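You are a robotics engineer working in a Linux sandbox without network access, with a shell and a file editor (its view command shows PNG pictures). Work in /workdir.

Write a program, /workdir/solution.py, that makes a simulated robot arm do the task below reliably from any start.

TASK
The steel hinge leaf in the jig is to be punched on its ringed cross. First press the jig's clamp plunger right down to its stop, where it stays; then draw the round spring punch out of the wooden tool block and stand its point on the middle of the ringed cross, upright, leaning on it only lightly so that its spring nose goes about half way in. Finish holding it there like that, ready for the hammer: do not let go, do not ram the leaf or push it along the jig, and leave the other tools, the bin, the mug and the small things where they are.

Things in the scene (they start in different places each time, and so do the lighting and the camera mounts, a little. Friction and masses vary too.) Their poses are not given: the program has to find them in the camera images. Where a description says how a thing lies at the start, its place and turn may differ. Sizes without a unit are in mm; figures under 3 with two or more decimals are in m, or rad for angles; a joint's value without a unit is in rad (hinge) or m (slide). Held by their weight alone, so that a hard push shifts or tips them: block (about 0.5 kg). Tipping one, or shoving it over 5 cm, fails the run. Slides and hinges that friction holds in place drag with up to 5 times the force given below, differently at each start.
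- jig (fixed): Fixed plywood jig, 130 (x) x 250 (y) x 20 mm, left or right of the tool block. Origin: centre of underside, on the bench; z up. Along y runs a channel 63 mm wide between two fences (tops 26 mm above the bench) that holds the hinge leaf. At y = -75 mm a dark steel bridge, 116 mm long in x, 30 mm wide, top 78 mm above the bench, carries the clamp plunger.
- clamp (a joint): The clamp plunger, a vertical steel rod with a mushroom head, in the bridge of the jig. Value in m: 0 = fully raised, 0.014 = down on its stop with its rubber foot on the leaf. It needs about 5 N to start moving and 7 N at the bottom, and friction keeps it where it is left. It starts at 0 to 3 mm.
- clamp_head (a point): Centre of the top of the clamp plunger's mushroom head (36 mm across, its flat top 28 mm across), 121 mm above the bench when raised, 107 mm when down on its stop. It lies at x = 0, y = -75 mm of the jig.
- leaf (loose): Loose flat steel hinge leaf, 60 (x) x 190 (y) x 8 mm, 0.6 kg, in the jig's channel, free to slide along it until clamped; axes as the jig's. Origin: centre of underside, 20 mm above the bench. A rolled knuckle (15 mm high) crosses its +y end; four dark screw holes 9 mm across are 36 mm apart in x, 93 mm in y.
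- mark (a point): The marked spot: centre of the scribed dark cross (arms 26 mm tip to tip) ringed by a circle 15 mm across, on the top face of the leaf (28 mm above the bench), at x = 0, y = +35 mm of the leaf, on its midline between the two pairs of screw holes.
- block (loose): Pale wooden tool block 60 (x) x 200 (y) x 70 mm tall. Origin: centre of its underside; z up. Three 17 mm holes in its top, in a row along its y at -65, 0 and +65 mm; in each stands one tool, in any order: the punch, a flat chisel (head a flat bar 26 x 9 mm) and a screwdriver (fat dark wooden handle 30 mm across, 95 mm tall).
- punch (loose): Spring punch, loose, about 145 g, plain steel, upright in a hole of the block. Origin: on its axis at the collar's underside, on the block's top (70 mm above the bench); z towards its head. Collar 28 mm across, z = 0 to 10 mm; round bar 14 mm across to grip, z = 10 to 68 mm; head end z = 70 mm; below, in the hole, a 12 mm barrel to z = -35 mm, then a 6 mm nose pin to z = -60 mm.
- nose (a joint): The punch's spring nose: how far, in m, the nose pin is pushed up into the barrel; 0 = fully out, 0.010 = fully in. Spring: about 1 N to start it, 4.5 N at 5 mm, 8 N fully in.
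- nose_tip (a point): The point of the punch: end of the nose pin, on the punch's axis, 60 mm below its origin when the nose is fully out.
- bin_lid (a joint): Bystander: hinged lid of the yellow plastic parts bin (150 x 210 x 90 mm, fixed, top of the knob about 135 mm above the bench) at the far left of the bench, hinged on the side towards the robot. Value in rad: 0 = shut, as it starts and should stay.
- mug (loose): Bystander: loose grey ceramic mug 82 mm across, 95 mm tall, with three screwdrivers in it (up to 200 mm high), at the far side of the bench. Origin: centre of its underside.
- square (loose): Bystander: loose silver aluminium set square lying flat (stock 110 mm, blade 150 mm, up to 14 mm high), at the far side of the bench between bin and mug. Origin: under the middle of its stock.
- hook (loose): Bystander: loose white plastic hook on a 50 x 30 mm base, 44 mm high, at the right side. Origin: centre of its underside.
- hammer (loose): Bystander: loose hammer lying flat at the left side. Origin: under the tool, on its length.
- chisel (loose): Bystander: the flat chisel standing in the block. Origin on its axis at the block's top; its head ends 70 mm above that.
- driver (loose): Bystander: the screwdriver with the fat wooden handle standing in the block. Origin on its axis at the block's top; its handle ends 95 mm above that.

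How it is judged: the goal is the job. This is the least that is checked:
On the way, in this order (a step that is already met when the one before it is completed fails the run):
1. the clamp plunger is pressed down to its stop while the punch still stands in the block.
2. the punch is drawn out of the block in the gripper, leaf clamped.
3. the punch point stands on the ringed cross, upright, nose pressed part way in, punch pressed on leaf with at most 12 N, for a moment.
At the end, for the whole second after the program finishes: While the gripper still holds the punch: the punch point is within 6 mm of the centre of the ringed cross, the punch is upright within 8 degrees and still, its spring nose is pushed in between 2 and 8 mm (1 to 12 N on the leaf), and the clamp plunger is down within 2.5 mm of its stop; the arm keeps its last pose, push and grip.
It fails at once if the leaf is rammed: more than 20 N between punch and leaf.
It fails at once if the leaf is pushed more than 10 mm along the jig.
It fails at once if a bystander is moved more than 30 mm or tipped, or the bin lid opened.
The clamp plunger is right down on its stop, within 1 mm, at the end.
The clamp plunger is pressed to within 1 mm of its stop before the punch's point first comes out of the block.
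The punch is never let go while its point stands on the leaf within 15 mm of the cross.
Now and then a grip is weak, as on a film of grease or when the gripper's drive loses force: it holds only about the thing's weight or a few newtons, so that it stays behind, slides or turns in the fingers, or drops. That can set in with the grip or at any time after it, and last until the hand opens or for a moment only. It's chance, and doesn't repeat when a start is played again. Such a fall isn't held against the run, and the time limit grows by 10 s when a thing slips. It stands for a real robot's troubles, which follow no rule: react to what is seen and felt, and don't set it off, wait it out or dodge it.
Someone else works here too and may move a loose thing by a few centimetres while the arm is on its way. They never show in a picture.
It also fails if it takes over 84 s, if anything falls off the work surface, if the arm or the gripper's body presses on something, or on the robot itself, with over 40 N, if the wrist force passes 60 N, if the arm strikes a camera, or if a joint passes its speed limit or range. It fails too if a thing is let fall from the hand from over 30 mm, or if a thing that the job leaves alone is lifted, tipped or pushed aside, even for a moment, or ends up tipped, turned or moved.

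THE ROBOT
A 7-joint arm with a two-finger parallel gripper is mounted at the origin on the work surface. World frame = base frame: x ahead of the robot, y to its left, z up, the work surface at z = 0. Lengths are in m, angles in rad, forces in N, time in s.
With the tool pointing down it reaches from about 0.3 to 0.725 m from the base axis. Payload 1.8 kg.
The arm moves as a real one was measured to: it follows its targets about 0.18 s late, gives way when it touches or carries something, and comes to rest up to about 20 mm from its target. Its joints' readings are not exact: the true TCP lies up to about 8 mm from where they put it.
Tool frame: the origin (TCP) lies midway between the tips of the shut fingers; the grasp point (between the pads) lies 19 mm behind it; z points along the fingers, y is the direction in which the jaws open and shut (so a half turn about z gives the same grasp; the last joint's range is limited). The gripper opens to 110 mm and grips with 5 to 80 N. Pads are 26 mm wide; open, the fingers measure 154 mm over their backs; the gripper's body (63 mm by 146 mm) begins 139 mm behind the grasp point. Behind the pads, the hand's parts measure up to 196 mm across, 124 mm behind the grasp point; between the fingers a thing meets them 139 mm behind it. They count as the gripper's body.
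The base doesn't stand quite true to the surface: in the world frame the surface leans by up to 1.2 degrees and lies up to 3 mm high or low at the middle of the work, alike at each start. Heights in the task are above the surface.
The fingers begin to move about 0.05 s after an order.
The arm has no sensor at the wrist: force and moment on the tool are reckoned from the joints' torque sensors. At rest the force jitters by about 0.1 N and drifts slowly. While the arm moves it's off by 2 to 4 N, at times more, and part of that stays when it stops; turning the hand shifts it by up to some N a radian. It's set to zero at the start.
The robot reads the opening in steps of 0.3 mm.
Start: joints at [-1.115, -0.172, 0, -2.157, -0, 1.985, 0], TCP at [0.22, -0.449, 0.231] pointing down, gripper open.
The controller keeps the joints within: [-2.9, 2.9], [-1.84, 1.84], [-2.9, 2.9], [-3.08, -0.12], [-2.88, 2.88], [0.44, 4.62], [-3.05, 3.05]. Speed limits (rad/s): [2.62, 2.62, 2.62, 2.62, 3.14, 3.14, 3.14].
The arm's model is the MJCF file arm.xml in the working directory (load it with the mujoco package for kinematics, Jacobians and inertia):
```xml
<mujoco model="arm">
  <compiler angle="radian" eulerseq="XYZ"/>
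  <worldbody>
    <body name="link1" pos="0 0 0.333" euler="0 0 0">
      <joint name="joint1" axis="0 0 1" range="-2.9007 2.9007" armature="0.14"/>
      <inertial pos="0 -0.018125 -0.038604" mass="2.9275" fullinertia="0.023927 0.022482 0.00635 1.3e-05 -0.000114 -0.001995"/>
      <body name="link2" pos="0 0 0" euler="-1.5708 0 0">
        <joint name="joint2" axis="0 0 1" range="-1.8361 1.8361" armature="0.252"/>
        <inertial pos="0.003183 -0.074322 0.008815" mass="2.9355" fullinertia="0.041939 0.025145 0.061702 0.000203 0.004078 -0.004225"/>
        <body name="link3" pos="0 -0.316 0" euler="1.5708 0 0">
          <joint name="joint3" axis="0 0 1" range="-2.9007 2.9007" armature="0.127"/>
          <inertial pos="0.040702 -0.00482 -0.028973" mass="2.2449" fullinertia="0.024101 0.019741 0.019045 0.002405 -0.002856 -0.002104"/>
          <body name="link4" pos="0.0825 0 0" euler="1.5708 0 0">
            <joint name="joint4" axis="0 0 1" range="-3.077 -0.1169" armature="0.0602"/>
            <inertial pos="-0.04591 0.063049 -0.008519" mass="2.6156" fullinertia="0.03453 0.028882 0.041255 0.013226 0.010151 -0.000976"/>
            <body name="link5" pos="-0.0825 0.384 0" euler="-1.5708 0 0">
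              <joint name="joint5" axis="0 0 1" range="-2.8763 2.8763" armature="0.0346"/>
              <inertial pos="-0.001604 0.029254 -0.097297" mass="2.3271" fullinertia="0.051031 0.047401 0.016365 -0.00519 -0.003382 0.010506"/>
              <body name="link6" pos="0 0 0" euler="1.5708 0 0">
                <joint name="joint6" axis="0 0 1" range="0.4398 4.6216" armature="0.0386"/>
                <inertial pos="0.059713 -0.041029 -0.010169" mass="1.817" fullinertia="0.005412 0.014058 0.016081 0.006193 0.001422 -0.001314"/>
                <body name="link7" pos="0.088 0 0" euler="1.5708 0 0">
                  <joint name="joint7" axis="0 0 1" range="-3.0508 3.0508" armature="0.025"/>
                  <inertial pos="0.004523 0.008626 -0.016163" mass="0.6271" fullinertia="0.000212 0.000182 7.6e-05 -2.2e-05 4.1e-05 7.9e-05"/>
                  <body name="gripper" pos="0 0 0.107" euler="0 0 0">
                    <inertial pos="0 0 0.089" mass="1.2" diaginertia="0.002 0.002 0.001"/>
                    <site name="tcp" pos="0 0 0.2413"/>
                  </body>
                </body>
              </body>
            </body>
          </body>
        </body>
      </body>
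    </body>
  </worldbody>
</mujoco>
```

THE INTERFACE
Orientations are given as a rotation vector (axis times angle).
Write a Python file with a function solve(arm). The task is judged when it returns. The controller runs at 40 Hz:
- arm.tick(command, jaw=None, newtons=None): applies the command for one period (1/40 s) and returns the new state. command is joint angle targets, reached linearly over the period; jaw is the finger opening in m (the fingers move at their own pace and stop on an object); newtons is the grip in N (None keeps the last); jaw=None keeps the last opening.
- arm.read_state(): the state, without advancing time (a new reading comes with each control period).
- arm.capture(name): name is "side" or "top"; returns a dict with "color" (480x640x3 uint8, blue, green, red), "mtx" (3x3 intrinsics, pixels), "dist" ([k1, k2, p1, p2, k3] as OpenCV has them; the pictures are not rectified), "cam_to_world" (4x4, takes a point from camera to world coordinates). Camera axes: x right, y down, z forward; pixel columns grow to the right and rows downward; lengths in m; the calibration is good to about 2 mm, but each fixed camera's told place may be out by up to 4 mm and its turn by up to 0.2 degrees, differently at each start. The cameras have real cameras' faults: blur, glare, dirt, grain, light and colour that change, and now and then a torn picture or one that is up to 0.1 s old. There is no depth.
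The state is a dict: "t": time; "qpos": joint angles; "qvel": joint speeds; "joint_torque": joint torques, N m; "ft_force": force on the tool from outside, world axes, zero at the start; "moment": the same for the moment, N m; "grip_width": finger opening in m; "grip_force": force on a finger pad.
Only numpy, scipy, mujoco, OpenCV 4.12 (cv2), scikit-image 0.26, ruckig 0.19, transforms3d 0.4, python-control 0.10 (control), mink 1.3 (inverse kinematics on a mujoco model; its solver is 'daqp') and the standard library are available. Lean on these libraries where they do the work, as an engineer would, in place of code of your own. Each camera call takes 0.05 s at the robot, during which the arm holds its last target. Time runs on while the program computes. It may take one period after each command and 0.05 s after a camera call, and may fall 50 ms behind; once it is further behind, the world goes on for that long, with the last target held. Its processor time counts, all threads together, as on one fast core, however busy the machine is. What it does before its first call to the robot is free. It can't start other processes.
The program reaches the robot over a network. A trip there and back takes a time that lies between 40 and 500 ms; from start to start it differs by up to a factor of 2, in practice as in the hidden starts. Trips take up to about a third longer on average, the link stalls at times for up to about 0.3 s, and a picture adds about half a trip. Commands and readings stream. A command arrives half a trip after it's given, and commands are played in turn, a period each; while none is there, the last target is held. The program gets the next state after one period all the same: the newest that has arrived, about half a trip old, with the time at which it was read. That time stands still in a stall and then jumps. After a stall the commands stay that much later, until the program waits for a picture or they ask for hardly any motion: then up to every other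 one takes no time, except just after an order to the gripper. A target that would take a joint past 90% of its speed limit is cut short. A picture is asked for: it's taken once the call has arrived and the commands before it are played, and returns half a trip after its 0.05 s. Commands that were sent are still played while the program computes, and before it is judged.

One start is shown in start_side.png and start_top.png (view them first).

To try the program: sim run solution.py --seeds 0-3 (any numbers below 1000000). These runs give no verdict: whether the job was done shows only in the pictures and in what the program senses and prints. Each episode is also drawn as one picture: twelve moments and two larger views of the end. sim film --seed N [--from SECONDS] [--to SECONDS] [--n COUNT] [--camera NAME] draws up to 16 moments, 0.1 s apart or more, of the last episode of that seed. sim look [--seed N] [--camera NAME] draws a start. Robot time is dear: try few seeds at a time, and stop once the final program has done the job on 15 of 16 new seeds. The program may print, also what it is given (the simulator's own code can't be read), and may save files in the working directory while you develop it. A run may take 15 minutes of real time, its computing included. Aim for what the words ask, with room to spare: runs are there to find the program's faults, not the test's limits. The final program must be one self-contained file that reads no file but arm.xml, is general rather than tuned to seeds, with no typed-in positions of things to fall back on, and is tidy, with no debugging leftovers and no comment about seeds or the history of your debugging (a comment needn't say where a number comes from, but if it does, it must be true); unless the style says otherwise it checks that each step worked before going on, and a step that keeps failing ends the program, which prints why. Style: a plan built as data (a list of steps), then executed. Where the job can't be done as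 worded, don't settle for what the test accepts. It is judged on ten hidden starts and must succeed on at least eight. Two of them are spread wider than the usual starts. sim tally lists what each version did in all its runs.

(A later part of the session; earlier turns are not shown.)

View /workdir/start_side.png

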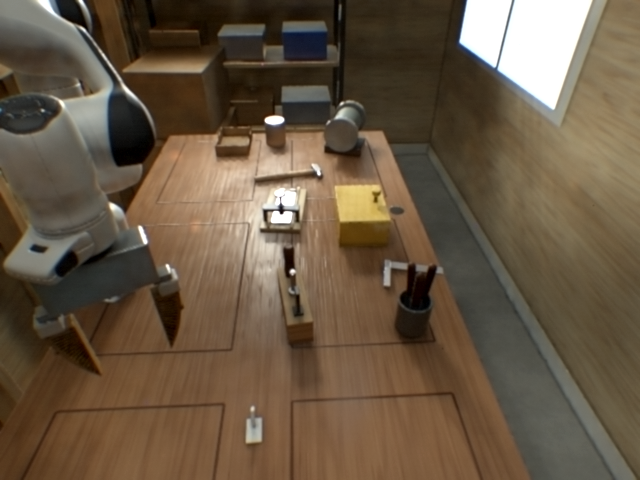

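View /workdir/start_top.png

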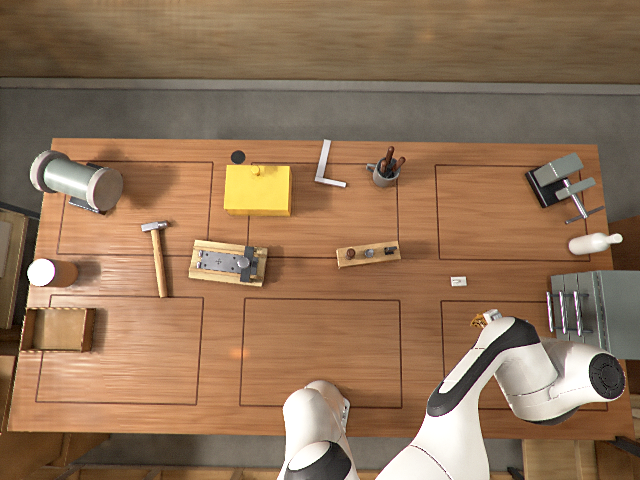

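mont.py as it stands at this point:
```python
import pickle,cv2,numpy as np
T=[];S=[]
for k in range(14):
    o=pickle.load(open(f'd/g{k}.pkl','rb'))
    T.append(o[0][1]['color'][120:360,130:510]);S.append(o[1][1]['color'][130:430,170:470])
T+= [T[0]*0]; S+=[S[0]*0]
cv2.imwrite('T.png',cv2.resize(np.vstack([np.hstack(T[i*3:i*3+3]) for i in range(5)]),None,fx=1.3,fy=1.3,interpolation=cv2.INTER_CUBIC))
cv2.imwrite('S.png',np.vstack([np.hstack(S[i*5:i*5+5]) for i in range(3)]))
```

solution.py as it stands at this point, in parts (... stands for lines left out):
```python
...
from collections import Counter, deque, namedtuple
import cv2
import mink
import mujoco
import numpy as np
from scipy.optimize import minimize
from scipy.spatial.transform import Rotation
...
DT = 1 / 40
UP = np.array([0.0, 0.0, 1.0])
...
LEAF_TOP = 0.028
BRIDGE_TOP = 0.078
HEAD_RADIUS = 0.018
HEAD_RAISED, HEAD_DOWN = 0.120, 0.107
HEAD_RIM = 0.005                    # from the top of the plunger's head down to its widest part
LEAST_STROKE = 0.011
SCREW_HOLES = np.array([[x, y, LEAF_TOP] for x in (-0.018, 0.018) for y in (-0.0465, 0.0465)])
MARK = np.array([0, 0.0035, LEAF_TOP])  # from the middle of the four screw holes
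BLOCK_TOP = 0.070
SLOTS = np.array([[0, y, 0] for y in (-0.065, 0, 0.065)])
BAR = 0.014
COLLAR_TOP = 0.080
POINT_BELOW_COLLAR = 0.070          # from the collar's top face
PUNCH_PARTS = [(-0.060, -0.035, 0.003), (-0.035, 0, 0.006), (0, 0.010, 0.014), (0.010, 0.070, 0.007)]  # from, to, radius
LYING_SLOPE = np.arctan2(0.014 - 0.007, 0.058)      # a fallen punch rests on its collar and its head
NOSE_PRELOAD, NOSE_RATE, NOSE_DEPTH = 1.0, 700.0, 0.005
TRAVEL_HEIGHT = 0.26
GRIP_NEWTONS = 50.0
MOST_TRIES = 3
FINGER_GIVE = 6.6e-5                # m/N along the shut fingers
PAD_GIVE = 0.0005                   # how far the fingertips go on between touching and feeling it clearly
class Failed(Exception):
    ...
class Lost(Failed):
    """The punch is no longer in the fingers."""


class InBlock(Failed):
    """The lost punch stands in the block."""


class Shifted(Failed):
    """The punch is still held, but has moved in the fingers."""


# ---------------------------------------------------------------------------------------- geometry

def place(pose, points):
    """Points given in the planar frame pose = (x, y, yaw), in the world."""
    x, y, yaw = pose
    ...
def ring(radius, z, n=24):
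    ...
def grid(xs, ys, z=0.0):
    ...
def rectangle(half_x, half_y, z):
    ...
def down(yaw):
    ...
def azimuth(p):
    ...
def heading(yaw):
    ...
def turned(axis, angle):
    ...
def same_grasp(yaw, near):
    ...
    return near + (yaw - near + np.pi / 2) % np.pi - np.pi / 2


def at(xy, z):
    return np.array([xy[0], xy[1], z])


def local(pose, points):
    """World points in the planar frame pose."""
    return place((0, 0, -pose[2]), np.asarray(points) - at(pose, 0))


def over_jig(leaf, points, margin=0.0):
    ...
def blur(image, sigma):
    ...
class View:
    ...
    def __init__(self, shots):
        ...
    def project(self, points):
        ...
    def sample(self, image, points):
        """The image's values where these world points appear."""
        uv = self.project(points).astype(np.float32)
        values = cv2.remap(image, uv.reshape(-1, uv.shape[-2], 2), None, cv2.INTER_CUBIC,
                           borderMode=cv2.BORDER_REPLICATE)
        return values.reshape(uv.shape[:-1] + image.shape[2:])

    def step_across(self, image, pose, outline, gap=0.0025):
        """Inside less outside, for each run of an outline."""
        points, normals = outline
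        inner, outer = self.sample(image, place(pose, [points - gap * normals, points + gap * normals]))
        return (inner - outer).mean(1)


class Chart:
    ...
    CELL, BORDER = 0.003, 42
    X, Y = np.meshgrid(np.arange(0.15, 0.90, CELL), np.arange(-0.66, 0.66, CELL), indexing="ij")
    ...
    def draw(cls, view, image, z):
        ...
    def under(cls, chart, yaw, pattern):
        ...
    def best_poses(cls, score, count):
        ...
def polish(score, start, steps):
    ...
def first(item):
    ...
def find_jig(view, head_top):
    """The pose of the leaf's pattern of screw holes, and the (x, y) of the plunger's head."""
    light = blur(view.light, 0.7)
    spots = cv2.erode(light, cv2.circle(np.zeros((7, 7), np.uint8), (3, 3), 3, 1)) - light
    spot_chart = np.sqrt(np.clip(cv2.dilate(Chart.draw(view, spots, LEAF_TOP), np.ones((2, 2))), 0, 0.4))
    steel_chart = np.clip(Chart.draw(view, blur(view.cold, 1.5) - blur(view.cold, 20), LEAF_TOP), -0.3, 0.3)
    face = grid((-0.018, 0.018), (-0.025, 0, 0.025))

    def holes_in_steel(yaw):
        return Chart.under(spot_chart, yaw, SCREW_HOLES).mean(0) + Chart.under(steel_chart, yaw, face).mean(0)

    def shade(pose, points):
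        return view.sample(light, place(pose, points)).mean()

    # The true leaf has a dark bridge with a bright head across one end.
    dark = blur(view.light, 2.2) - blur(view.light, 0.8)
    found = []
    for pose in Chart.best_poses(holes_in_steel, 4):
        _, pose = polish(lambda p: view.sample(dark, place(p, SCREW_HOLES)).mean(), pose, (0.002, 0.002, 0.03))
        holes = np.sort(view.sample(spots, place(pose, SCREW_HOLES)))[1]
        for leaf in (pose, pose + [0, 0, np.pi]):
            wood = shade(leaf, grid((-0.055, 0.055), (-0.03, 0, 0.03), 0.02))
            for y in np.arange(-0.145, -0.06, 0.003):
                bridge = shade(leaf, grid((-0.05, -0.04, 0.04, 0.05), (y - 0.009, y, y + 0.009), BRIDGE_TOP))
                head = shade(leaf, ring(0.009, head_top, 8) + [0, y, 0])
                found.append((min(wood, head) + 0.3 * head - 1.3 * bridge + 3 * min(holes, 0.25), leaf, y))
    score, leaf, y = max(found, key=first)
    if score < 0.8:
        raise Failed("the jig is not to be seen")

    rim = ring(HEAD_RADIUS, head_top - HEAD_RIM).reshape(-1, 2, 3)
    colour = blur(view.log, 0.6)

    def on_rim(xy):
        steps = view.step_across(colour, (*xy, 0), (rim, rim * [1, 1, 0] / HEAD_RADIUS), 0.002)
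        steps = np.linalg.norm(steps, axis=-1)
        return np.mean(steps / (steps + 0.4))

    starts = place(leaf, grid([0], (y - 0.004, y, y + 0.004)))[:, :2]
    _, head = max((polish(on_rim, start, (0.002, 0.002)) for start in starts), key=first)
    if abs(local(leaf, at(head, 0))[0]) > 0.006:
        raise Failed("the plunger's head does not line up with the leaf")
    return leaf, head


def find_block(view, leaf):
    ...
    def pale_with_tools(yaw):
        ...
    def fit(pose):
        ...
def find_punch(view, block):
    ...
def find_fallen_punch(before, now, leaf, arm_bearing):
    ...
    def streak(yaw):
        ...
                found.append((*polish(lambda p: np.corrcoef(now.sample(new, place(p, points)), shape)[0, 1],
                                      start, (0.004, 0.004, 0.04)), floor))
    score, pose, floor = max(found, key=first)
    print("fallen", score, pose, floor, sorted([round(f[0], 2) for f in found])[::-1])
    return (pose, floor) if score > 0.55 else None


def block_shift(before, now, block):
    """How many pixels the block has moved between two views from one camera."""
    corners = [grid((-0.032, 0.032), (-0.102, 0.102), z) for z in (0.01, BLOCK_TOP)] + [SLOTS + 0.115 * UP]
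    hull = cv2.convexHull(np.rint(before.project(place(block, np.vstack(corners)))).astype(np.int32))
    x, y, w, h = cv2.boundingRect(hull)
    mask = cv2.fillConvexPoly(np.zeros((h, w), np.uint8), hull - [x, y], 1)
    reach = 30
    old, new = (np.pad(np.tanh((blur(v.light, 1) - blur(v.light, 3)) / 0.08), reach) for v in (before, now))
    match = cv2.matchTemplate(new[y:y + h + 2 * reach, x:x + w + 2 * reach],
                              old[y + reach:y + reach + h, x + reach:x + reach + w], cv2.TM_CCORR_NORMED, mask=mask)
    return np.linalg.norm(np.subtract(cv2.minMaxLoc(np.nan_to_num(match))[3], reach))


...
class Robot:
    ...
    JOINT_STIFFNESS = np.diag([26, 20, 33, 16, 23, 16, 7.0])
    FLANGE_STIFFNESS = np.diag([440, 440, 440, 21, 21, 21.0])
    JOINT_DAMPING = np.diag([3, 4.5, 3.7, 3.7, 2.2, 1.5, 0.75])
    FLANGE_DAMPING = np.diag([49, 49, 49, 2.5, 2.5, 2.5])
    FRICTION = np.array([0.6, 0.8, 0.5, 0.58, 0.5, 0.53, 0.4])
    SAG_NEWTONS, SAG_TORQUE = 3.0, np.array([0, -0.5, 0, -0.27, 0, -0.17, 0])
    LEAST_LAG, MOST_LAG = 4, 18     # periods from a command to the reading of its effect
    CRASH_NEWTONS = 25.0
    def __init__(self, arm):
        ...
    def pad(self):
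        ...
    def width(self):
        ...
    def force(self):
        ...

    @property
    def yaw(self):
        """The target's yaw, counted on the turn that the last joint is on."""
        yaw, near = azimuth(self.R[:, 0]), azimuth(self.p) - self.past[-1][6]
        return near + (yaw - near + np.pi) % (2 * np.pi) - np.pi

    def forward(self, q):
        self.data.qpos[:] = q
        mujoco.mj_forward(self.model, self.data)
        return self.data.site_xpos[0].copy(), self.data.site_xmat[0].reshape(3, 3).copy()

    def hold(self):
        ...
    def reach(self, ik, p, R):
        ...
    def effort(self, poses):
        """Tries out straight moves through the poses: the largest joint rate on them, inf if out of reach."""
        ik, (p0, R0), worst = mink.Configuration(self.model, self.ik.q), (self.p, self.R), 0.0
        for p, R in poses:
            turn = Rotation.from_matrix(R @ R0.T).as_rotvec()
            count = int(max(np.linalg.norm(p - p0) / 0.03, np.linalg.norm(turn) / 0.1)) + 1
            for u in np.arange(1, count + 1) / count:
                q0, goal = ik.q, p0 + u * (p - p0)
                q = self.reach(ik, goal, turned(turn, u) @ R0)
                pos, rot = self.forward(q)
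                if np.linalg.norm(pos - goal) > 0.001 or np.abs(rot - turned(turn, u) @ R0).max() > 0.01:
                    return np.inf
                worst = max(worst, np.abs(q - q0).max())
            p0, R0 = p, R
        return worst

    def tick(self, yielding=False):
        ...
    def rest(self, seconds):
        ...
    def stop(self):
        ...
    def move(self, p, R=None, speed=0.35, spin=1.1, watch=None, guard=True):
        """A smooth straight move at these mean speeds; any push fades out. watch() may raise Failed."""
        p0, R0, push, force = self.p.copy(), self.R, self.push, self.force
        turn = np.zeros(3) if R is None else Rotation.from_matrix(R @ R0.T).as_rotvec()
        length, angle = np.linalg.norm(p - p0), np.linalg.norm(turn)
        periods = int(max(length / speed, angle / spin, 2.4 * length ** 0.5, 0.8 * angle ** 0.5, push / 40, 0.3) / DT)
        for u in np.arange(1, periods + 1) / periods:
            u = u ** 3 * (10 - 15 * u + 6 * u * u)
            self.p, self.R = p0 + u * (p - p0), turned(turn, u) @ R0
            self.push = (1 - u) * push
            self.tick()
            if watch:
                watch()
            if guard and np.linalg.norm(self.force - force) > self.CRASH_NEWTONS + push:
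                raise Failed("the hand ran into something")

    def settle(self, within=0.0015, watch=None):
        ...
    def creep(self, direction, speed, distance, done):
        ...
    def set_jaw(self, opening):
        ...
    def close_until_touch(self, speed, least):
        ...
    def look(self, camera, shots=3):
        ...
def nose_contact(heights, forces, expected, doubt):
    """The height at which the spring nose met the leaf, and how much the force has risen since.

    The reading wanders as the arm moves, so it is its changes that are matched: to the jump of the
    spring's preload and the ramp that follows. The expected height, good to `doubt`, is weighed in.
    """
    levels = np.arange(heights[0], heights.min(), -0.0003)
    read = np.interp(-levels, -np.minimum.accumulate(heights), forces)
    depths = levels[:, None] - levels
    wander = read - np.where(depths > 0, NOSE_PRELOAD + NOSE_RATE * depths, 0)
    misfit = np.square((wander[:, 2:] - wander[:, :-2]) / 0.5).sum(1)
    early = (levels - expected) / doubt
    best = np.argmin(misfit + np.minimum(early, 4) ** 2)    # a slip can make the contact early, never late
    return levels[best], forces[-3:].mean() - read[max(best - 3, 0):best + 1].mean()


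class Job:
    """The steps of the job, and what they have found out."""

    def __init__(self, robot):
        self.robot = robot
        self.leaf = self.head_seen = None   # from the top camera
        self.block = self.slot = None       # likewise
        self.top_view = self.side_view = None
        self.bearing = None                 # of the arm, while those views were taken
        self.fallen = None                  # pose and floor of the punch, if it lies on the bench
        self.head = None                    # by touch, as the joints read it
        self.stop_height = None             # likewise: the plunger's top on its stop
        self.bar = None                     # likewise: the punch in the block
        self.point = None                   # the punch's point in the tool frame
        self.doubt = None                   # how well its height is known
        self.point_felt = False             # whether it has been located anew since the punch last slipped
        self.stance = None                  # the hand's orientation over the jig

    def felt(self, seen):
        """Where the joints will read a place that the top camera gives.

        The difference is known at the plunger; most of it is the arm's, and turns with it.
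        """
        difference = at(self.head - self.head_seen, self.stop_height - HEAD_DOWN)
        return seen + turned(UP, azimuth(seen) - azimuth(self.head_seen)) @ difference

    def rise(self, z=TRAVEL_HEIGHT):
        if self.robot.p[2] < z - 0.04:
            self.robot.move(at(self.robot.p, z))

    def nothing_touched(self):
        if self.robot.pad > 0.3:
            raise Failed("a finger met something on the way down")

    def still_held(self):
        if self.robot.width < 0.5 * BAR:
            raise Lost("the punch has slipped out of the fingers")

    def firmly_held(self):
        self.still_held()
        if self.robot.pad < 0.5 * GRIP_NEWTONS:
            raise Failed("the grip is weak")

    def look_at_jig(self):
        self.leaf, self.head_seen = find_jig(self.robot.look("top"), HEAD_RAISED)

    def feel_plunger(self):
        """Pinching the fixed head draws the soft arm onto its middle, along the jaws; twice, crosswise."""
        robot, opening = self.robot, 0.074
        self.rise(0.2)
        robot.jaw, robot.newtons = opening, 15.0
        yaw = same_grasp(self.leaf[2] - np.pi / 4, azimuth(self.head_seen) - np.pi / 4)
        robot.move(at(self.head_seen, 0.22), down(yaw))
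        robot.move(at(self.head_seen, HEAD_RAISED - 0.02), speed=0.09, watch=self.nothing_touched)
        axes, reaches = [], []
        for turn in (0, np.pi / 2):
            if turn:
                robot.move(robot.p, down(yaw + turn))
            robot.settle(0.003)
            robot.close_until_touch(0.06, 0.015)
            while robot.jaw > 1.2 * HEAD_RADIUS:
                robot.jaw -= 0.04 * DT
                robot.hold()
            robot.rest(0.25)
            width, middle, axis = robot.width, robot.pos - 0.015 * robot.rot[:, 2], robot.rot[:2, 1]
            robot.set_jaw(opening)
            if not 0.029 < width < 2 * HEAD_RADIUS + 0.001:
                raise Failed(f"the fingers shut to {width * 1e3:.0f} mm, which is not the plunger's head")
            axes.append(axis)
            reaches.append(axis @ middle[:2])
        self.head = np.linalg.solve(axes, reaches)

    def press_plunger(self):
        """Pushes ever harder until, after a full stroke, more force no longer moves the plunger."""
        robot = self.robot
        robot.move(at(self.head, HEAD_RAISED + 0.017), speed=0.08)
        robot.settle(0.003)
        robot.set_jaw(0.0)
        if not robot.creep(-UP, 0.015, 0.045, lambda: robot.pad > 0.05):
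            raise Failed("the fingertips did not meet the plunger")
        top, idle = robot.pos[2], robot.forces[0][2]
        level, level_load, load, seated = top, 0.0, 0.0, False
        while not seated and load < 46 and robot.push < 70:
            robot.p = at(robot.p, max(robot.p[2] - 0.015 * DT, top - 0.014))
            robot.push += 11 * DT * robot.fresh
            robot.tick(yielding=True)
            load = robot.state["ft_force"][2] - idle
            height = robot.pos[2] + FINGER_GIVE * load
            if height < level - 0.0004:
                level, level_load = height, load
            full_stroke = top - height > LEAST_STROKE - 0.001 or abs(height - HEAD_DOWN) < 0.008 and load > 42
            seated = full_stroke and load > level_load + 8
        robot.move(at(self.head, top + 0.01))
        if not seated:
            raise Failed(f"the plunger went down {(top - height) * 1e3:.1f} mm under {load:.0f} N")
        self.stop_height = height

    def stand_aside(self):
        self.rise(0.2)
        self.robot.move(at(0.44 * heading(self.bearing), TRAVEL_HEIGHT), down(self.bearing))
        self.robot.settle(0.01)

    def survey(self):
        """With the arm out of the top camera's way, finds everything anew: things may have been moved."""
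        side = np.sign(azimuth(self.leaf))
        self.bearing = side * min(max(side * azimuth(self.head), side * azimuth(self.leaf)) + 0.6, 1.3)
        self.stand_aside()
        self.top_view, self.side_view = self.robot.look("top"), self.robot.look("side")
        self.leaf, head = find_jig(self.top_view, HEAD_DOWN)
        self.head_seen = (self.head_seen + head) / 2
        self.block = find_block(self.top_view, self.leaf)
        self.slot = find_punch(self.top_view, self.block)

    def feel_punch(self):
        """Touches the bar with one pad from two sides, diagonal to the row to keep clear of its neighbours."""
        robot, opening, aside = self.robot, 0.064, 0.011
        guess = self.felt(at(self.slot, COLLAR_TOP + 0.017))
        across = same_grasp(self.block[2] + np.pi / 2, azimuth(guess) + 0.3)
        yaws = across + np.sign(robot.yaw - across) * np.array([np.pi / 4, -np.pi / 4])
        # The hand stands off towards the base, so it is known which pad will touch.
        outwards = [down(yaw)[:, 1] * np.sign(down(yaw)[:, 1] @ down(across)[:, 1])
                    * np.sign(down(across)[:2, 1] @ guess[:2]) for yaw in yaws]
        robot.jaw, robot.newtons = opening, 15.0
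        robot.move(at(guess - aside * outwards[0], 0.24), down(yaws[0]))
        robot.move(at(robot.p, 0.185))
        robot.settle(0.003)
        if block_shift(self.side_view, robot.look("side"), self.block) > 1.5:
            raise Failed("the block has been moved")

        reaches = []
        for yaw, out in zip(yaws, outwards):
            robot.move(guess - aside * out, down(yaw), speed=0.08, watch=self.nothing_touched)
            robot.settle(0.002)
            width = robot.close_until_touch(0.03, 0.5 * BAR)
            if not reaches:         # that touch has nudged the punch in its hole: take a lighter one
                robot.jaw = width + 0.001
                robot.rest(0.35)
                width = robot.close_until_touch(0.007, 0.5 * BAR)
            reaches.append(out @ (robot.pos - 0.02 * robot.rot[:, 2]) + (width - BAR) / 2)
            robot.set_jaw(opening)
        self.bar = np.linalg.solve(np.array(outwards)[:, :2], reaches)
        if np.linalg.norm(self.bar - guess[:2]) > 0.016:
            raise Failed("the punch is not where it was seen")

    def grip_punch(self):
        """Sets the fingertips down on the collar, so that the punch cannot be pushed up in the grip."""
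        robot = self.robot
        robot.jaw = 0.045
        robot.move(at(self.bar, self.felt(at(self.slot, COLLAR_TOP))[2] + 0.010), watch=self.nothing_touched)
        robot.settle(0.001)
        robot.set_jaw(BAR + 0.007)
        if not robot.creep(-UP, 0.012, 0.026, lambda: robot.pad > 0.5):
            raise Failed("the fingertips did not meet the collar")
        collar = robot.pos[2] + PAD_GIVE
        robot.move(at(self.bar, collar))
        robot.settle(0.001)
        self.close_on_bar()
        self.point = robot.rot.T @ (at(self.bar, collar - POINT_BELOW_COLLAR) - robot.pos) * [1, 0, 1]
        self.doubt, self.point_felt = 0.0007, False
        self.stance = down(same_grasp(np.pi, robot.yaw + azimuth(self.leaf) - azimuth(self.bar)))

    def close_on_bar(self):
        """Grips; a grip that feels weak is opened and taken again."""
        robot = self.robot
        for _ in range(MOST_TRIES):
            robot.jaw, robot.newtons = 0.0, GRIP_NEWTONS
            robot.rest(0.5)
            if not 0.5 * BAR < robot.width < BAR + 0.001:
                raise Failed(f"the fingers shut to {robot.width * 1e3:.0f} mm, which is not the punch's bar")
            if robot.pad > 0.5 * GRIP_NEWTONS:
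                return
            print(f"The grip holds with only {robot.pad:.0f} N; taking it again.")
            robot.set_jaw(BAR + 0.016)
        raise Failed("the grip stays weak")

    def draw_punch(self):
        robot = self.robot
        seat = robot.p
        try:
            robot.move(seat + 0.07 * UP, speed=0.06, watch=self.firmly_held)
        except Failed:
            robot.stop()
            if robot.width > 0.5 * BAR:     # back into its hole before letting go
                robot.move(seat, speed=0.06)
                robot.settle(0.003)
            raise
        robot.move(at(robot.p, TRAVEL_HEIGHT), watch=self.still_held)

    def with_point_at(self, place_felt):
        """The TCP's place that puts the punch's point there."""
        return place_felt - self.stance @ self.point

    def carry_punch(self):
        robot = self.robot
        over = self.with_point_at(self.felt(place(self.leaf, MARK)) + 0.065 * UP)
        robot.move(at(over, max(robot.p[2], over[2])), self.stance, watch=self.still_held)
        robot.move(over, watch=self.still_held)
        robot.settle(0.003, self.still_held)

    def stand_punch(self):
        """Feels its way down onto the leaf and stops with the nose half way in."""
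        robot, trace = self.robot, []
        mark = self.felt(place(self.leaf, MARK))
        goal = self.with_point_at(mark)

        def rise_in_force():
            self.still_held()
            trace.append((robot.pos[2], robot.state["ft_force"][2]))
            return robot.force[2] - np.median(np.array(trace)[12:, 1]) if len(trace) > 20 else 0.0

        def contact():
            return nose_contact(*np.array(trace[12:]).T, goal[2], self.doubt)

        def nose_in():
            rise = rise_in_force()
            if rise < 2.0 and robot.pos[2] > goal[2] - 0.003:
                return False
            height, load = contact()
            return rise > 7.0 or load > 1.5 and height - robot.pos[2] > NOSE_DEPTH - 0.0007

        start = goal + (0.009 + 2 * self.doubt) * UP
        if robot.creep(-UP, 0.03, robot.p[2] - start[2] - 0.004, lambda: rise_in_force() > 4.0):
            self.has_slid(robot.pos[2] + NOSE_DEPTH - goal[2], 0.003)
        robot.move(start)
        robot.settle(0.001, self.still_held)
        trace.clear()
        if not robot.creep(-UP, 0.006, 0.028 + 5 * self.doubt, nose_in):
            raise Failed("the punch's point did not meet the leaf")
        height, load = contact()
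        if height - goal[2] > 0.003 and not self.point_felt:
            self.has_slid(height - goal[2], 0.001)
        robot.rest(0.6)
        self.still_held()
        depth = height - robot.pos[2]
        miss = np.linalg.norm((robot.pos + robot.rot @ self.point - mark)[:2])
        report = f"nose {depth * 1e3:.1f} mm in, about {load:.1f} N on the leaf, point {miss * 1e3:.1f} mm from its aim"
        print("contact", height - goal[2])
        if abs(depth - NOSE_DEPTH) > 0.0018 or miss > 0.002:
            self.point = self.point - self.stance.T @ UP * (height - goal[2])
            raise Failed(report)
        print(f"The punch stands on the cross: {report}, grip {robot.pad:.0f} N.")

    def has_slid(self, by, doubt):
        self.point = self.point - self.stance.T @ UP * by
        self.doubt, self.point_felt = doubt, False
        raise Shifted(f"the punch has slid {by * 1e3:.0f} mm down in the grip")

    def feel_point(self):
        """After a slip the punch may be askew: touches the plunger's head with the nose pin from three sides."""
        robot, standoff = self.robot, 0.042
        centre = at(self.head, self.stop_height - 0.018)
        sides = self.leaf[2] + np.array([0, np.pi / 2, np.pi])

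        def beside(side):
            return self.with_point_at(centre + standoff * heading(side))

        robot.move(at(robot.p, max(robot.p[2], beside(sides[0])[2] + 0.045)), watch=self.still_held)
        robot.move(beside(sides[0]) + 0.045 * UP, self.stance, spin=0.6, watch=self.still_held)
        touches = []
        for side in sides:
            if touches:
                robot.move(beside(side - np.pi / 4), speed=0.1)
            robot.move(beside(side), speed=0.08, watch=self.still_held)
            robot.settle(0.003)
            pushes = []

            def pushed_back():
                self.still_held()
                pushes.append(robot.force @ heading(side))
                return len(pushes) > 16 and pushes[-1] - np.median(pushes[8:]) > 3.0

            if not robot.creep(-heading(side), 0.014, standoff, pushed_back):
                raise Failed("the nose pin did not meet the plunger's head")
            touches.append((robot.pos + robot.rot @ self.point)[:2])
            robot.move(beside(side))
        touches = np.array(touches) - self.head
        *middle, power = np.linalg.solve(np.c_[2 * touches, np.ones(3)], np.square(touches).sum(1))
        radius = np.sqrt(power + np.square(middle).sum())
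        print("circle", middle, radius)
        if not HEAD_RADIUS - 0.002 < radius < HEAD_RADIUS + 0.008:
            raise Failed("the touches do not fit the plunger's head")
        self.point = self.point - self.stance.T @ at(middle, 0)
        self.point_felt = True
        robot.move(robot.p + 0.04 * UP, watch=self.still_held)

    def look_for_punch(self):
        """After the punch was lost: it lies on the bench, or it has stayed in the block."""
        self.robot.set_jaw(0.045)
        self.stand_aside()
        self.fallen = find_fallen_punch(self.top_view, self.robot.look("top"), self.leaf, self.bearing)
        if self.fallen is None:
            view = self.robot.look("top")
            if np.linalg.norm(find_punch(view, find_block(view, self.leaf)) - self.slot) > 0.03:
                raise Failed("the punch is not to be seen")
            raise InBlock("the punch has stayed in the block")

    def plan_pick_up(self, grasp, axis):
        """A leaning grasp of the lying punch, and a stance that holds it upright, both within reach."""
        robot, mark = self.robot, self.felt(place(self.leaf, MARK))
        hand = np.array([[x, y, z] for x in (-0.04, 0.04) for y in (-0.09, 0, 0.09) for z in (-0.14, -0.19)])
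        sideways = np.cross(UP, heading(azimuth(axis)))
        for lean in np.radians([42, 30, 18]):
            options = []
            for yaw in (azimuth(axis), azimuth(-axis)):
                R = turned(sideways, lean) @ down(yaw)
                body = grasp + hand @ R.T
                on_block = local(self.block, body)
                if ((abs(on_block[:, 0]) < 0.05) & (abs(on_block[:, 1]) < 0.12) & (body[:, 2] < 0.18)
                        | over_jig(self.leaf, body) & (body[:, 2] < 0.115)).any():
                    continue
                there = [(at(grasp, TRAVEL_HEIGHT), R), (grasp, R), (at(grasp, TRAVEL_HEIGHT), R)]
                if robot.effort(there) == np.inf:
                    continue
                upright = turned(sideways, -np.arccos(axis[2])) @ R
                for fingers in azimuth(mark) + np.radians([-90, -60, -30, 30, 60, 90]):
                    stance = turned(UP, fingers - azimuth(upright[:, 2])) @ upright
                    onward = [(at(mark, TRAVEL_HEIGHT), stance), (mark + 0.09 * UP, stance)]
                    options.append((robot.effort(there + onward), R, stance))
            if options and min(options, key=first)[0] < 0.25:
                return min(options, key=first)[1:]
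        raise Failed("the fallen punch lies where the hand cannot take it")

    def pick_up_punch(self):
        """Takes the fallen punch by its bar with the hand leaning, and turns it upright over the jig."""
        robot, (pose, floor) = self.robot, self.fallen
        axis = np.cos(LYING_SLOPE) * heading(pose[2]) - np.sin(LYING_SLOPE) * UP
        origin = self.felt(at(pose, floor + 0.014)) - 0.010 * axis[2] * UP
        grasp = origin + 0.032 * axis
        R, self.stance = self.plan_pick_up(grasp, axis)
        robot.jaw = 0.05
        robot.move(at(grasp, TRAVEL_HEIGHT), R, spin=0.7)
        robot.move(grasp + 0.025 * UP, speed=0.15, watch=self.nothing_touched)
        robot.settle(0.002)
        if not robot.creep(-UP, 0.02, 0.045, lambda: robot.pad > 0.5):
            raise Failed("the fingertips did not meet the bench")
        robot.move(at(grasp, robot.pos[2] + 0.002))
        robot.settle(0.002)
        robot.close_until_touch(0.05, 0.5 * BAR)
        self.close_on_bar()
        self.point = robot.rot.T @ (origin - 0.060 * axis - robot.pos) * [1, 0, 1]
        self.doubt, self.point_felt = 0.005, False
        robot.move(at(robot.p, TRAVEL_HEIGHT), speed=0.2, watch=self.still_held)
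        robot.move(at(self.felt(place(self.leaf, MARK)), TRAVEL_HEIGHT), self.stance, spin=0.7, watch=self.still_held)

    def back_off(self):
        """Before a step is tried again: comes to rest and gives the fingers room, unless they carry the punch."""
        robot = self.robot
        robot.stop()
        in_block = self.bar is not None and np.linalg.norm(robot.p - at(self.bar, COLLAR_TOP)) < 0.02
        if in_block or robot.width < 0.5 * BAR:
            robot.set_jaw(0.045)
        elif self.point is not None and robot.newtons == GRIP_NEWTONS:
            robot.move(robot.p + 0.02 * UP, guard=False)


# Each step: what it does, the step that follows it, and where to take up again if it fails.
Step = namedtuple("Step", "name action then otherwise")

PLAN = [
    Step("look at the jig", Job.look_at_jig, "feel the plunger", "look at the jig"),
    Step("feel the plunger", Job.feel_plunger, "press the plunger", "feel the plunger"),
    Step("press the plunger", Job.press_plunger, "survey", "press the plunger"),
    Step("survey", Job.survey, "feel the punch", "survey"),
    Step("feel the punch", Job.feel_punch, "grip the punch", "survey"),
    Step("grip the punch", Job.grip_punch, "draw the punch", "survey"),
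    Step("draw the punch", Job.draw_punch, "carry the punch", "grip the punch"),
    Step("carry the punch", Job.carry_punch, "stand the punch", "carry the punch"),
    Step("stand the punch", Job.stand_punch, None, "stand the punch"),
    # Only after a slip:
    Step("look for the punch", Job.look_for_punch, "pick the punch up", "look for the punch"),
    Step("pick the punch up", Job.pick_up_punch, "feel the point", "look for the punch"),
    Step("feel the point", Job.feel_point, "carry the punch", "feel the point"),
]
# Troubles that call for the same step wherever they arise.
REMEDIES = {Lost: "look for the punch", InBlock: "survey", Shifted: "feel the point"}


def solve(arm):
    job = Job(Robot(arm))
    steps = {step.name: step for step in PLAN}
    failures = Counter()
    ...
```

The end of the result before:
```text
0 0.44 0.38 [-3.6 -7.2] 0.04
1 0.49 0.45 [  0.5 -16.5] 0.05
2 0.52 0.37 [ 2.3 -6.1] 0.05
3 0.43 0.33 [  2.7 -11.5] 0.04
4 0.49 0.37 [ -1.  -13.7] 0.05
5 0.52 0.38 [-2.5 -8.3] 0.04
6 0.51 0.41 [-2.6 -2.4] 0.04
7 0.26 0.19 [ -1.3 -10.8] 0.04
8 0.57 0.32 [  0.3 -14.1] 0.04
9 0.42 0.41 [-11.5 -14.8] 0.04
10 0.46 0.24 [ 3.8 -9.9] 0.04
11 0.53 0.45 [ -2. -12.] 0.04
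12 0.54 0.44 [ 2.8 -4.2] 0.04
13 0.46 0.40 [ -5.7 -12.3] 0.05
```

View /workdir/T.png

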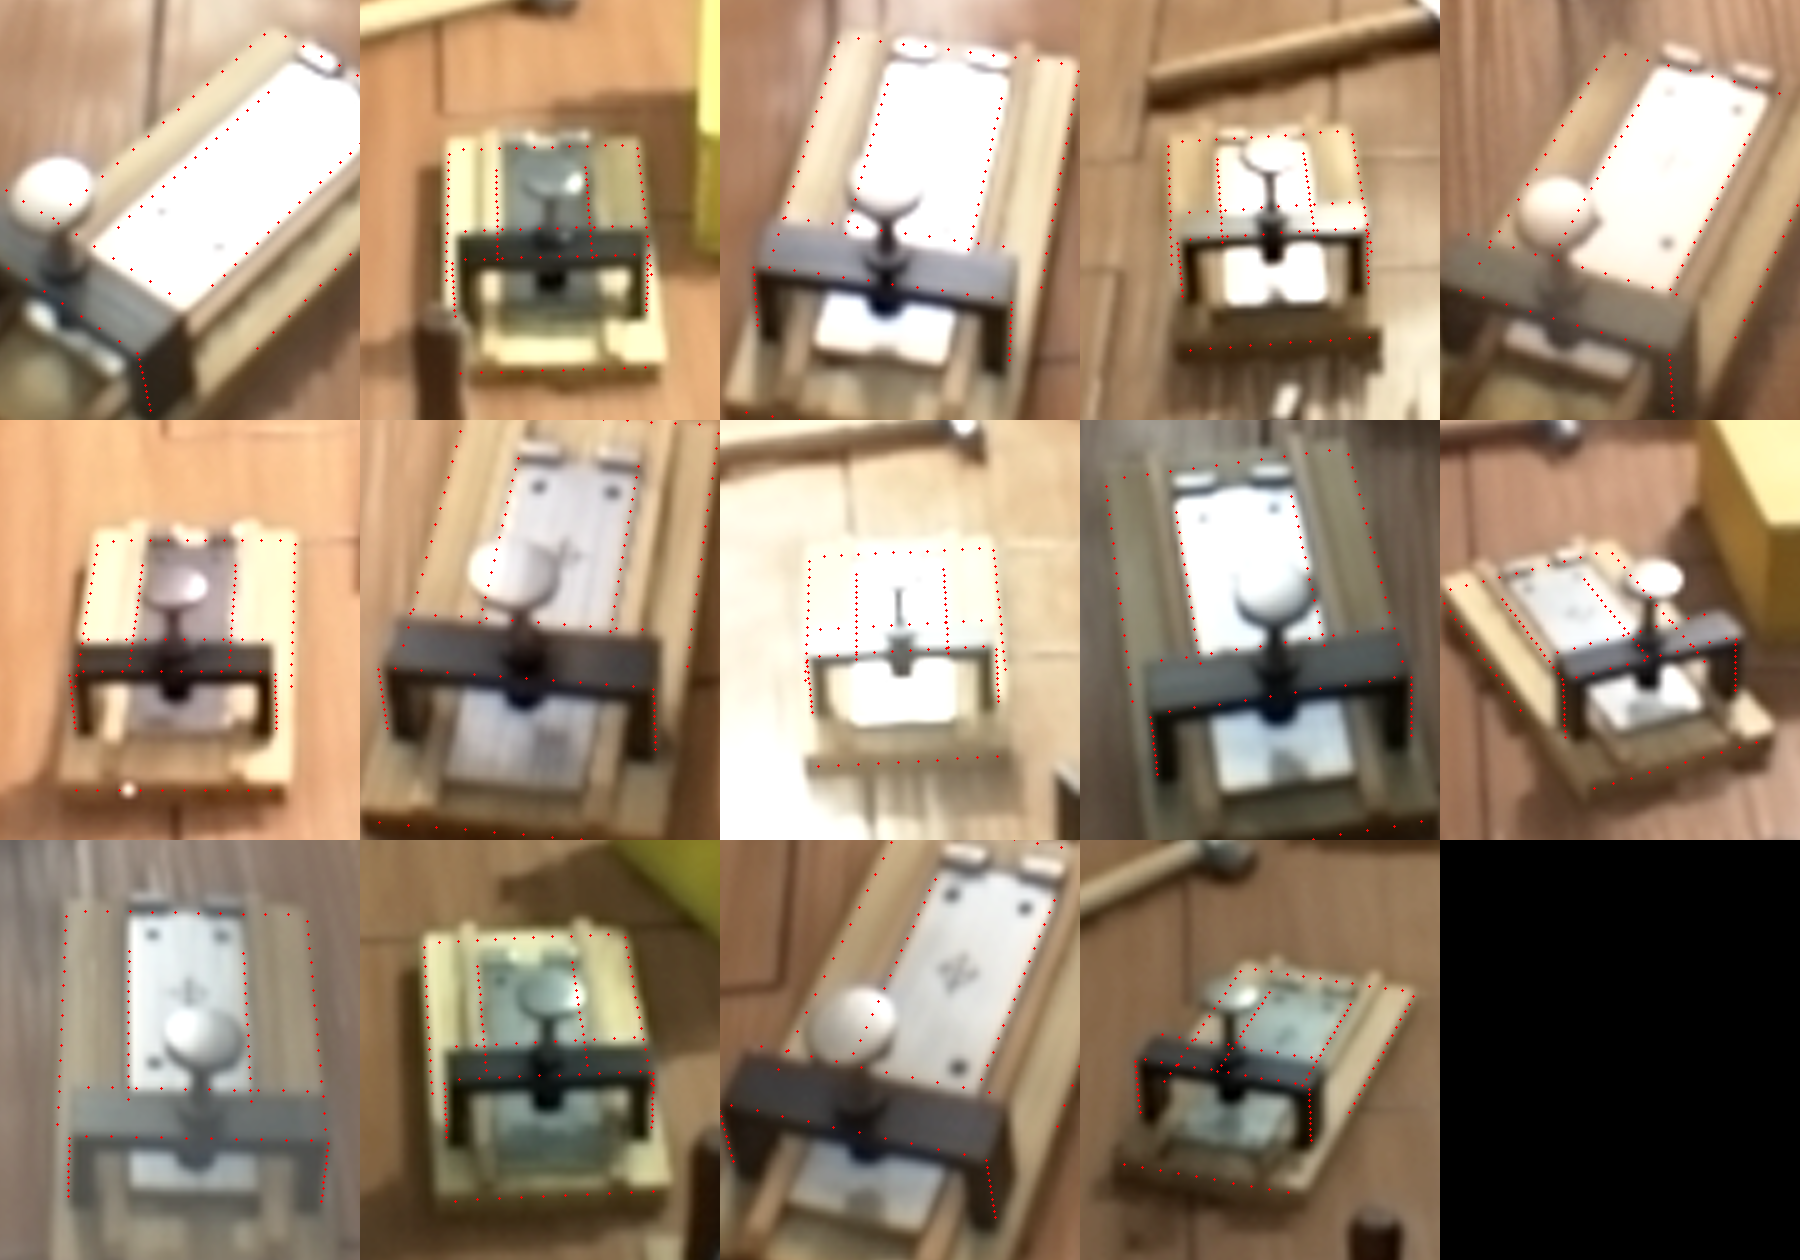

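```bash
cd /workdir; cat > ed.py <<'E'
s=open('solution.py').read()
def rep(a,b):
    global s
    assert s.count(a)==1,(a,s.count(a)); s=s.replace(a,b)
def between(a,b,new):
    global s
    i=s.index(a); j=s.index(b,i) if b else len(s); s=s[:i]+new+s[j:]
def save(): open('solution.py','w').write(s)
E
python - <<'E'
exec(open('ed.py').read())
rep('''def local(pose''','''def path(p0, R0, p1, R1):
    """A straight move: its angle, and its pose as a function of 0..1.

    The turn is reckoned against the arm's bearing, which keeps the last joint within its range.
    """
    start, end = turned(UP, -azimuth(p0)) @ R0, turned(UP, -azimuth(p1)) @ R1
    turn = Rotation.from_matrix(end @ start.T).as_rotvec()

    def pose(u):
        p = p0 + u * (p1 - p0)
        return p, turned(UP, azimuth(p)) @ turned(turn, u) @ start

    return np.linalg.norm(turn), pose


def local(pose''')
rep('''    def step_across(''','''    def across(self, point):
        """The level direction that runs to the right, square to the line of sight to the point."""
        return heading(azimuth(point - self.pose[:3, 3]) - np.pi / 2)

    def step_across(''')
between("    @property\n    def yaw","    def forward","")
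between("            turn = Rotation.from_matrix(R @ R0.T).as_rotvec()\n            count","                worst = max",'''            angle, pose = path(p0, R0, p, R)
            count = int(max(np.linalg.norm(p - p0) / 0.03, angle / 0.1)) + 1
            for goal, goal_rot in map(pose, np.arange(1, count + 1) / count):
                q0, q = ik.q, self.reach(ik, goal, goal_rot)
                pos, rot = self.forward(q)
                if np.linalg.norm(pos - goal) > 0.001 or np.abs(rot - goal_rot).max() > 0.01:
                    return np.inf
''')
between("        p0, R0, push, force =","        periods =",'''        push, force, length = self.push, self.force, np.linalg.norm(p - self.p)
        angle, pose = path(self.p, self.R, p, self.R if R is None else R)
''')
rep("p0 + u * (p - p0), turned(turn, u) @ R0\n            self.push","pose(u)\n            self.push")
rep("spin=1.1","spin=1.0")
rep('''def block_shift(''','''def find_rod(view, head):
    """How far to the right of its given place a side view shows the raised plunger's dark rod."""
    light, across = blur(view.light, 0.5), view.across(at(head, 0))
    offsets, heights = np.arange(-0.026, 0.0261, 0.0005), np.arange(0.070, 0.112, 0.002)
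    strip = view.sample(light, at(head, 0) + heights[:, None, None] * UP + offsets[:, None] * across)
    left, right = strip[:, :-36] - strip[:, 18:-18], strip[:, 36:] - strip[:, 18:-18]
    ridge = np.maximum(np.minimum(left, right), 0).mean(0)
    weights = np.maximum(ridge - 0.6 * ridge.max(), 0)
    return weights @ offsets[18:-18] / weights.sum() if ridge.max() > 0.04 else None


def sight_punch(before, now, point):
    """Matches the outline of the held punch, from the collar down, to what is new in a side view.

    Gives the quality of the match, how far right of `point` the punch's point is, and its lean to the right.
    """
    change = blur(now.log - before.log, 0.5)
    change -= np.median(change, (0, 1))
    new = np.linalg.norm(change, axis=2)
    new = new / (new + 0.3)
    across, sight = now.across(point), point - now.pose[:3, 3]
    squash = -sight[2] / np.linalg.norm(sight[:2])
    x, z = np.meshgrid(np.arange(-0.024, 0.0241, 0.0015), np.arange(-0.075, 0.006, 0.0015))
    shape = np.zeros(x.shape, bool)
    for start, end, radius in PUNCH_PARTS:
        shape |= np.hypot(x, (z - np.clip(z, start, end)) / squash) < radius
    shape = blur(shape.astype(np.float32), 2)
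    shape -= shape.mean(1, keepdims=True)

    def match(fit):
        right, up, lean = fit       # of the barrel's middle
        c, s = np.cos(lean), np.sin(lean)
        points = (point + (right + c * x + s * (z + 0.02))[..., None] * across
                  + (up + 0.04 - s * x + c * (z + 0.02))[..., None] * UP)
        seen = now.sample(new, points)
        return np.corrcoef((seen - seen.mean(1, keepdims=True)).ravel(), shape.ravel())[0, 1]

    start = max(grid(np.arange(-0.021, 0.022, 0.003), np.arange(-0.05, 0.02, 0.008)), key=match)
    plumb, (right, _) = polish(lambda fit: match((*fit, 0)), start[:2], (0.002, 0.004))
    askew, (right_askew, _, lean) = polish(match, start, (0.002, 0.004, 0.08))
    print("sight", np.round([plumb, right * 1e3, _ * 1e3, askew, right_askew * 1e3, np.degrees(lean)], 2))
    if abs(lean) > np.radians(4) and askew > plumb + 0.02:
        return askew, right_askew - 0.04 * np.sin(lean), lean
    return plumb, right, 0.0


def block_shift(''')
rep('''        self.leaf, self.head_seen = find_jig(self.robot.look("top"), HEAD_RAISED)
''','''        self.leaf, self.head_seen = find_jig(self.robot.look("top"), HEAD_RAISED)
        self.first_side_view = self.robot.look("side")
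''')
rep("self.top_view = self.side_view = None","self.first_side_view = None         # with the plunger raised\n        self.top_view = self.side_view = None")
rep("        self.point_felt = False             # whether it has been located anew since the punch last slipped\n","        self.slipped = False                # whether the punch has moved since its place in the hand was felt\n")
rep('''azimuth(guess) + 0.3)
        yaws = across + np.sign(robot.yaw - across) * np''','''azimuth(guess))
        yaws = across + np.copysign(1, across - azimuth(guess)) * np''')
rep('''        self.doubt, self.point_felt = 0.0007, False
        self.stance = down(same_grasp(np.pi, robot.yaw + azimuth(self.leaf) - azimuth(self.bar)))
''','''        self.doubt, self.slipped = 0.0007, False
        # With the jaws along the side camera's line of sight, any slip shows in its picture.
        self.stance = down(azimuth(self.side_view.across(at(self.leaf, 0))))
''')
rep('''    def stand_punch(self):''','''    def check_punch(self):
        """Compares where the side camera shows the point with where it should be, and corrects the aim."""
        robot = self.robot
        rod = find_rod(self.first_side_view, self.head_seen)
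        mark = place(self.leaf, MARK)
        across = self.side_view.across(mark)
        believed = mark + robot.pos + robot.rot @ self.point - self.felt(mark) + (rod or 0) * across
        quality, right, lean = sight_punch(self.side_view, robot.look("side"), believed)
        print("rod", rod)
        self.still_held()
        if rod is None or quality < 0.55:
            print("The side camera does not show the punch well; going by touch alone.")
            return
        if lean or abs(right) > 0.006:
            print(f"The point is {right * 1e3:.0f} mm aside and the punch leans {np.degrees(lean):.0f} degrees.")
            self.slipped = True
        # While the grip has held, touch and sight are about as good as each other.
        self.point = self.point + self.stance.T @ across * right * (1.0 if self.slipped else 0.5)
        self.stance = turned(np.cross(across, UP), lean) @ self.stance
        robot.move(self.with_point_at(self.felt(mark) + 0.062 * UP), self.stance, watch=self.still_held)

    def stand_punch(self):''')
rep("height - goal[2] > 0.003 and not self.point_felt:","height - goal[2] > 0.003 and not self.slipped:")
rep("self.doubt, self.point_felt = doubt, False","self.doubt, self.slipped = doubt, True")
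rep("self.doubt, self.point_felt = 0.005, False","self.doubt, self.slipped = 0.005, True")
rep("raise Shifted(","raise Failed(")
between("\n\nclass Shifted","\n\n# ----","\n")
between("    def feel_point(","    def look_for_punch","")
between("    def plan_pick_up","    def pick_up_punch",'''    def plan_pick_up(self, grasp, axis):
        """The poses down to a leaning grasp of the lying punch, and on from there to holding it upright."""
        robot, mark = self.robot, self.felt(place(self.leaf, MARK))
        hand = np.array([[x, y, z] for x in (-0.04, 0.04) for y in (-0.09, 0, 0.09) for z in (-0.14, -0.19)])
        sideways, square = np.cross(UP, heading(azimuth(axis))), azimuth(self.side_view.across(mark))
        over_punch, over_mark = at(grasp, 0.22), at(mark, TRAVEL_HEIGHT)
        for lean in np.radians([42, 30, 18]):
            options = []
            for yaw in (azimuth(axis), azimuth(-axis)):
                R = turned(sideways, lean) @ down(yaw)
                body = grasp + hand @ R.T
                on_block = local(self.block, body)
                if ((abs(on_block[:, 0]) < 0.05) & (abs(on_block[:, 1]) < 0.12) & (body[:, 2] < 0.18)
                        | over_jig(self.leaf, body) & (body[:, 2] < 0.115)).any():
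                    continue
                there = [(at(grasp, TRAVEL_HEIGHT), down(yaw)), (over_punch, R), (grasp, R)]
                if robot.effort(there) == np.inf:
                    continue
                upright = turned(sideways, -np.arccos(axis[2])) @ R
                for fingers in square + np.radians([0, -25, 25, 180, 155, 205]):
                    stance = turned(UP, fingers - azimuth(upright[:, 2])) @ upright
                    level = down(azimuth(stance[:, 1]) + np.pi / 2)
                    onward = [(at(grasp, TRAVEL_HEIGHT), R), (over_mark, level), (over_mark, stance)]
                    options.append((robot.effort(there + onward + [(mark + 0.09 * UP, stance)]), there, onward))
            if options and min(options, key=first)[0] < 0.25:
                return min(options, key=first)[1:]
        raise Failed("the fallen punch lies where the hand cannot take it")

''')
rep('''        R, self.stance = self.plan_pick_up(grasp, axis)
        robot.jaw = 0.05
        robot.move(at(grasp, TRAVEL_HEIGHT), R, spin=0.7)
''','''        there, onward = self.plan_pick_up(grasp, axis)
        robot.jaw = 0.05
        for p, R in there[:-1]:
            robot.move(p, R, spin=0.8)
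''')
between("        robot.move(at(robot.p, TRAVEL_HEIGHT), speed=0.2","\n    def back_off",'''        for p, self.stance in onward:
            robot.move(p, self.stance, speed=0.25, spin=0.8, watch=self.still_held)
''')
rep('Job.carry_punch, "stand the punch", "carry the punch"),','Job.carry_punch, "check the punch", "carry the punch"),\n    Step("check the punch", Job.check_punch, "stand the punch", "carry the punch"),')
rep('None, "stand the punch")','None, "carry the punch")')
rep('Job.pick_up_punch, "feel the point"','Job.pick_up_punch, "carry the punch"')
rep('''    Step("feel the point", Job.feel_point, "carry the punch", "feel the point"),\n''','')
rep(', Shifted: "feel the point"','')
rep("height - robot.pos[2] > NOSE_DEPTH - 0.0007","height - robot.pos[2] > NOSE_DEPTH - 0.0014")
save()
E
cat > t3.py <<'E'
import pickle
from solution import *
R=[]
for k in range(14):
    o=pickle.load(open(f'd/g{k}.pkl','rb')); leaf,h=find_jig(View([c for n,c in o if n=='top']),.12); v=View([c for n,c in o if n=='side'])
    e=find_rod(v,h); print(k,e); a=v.across(at(h,0))
    Z,X=np.meshgrid(np.arange(.135,.02,-.0004),np.arange(-.05,.05,.0004),indexing='ij')
    im=(np.exp(v.sample(v.log,at(h,0)+Z[...,None]*UP+(X[...,None]+(e or 0))*a))-12).clip(0,255).astype('u1'); im[::4,125]=(0,0,255); R.append(im)
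cv2.imwrite('T.png',np.vstack([np.hstack(R[:7]),np.hstack(R[7:])]))
E
python t3.py
```

View /workdir/T.png

```text
0 -0.0035562927664103097
1 0.0014249724334365475
2 0.002134356438951516
3 0.0031214486289180255
4 -0.0007860601599642535
5 -0.0021141730323783396
6 -0.0006942730670263063
7 -0.0013503707308724884
8 0.0002020979662313142
9 -0.0071963277771357565
10 0.004604434943656076
11 -0.0022398234206062596
12 0.0009472075045516139
13 -0.0038805767668416776
```

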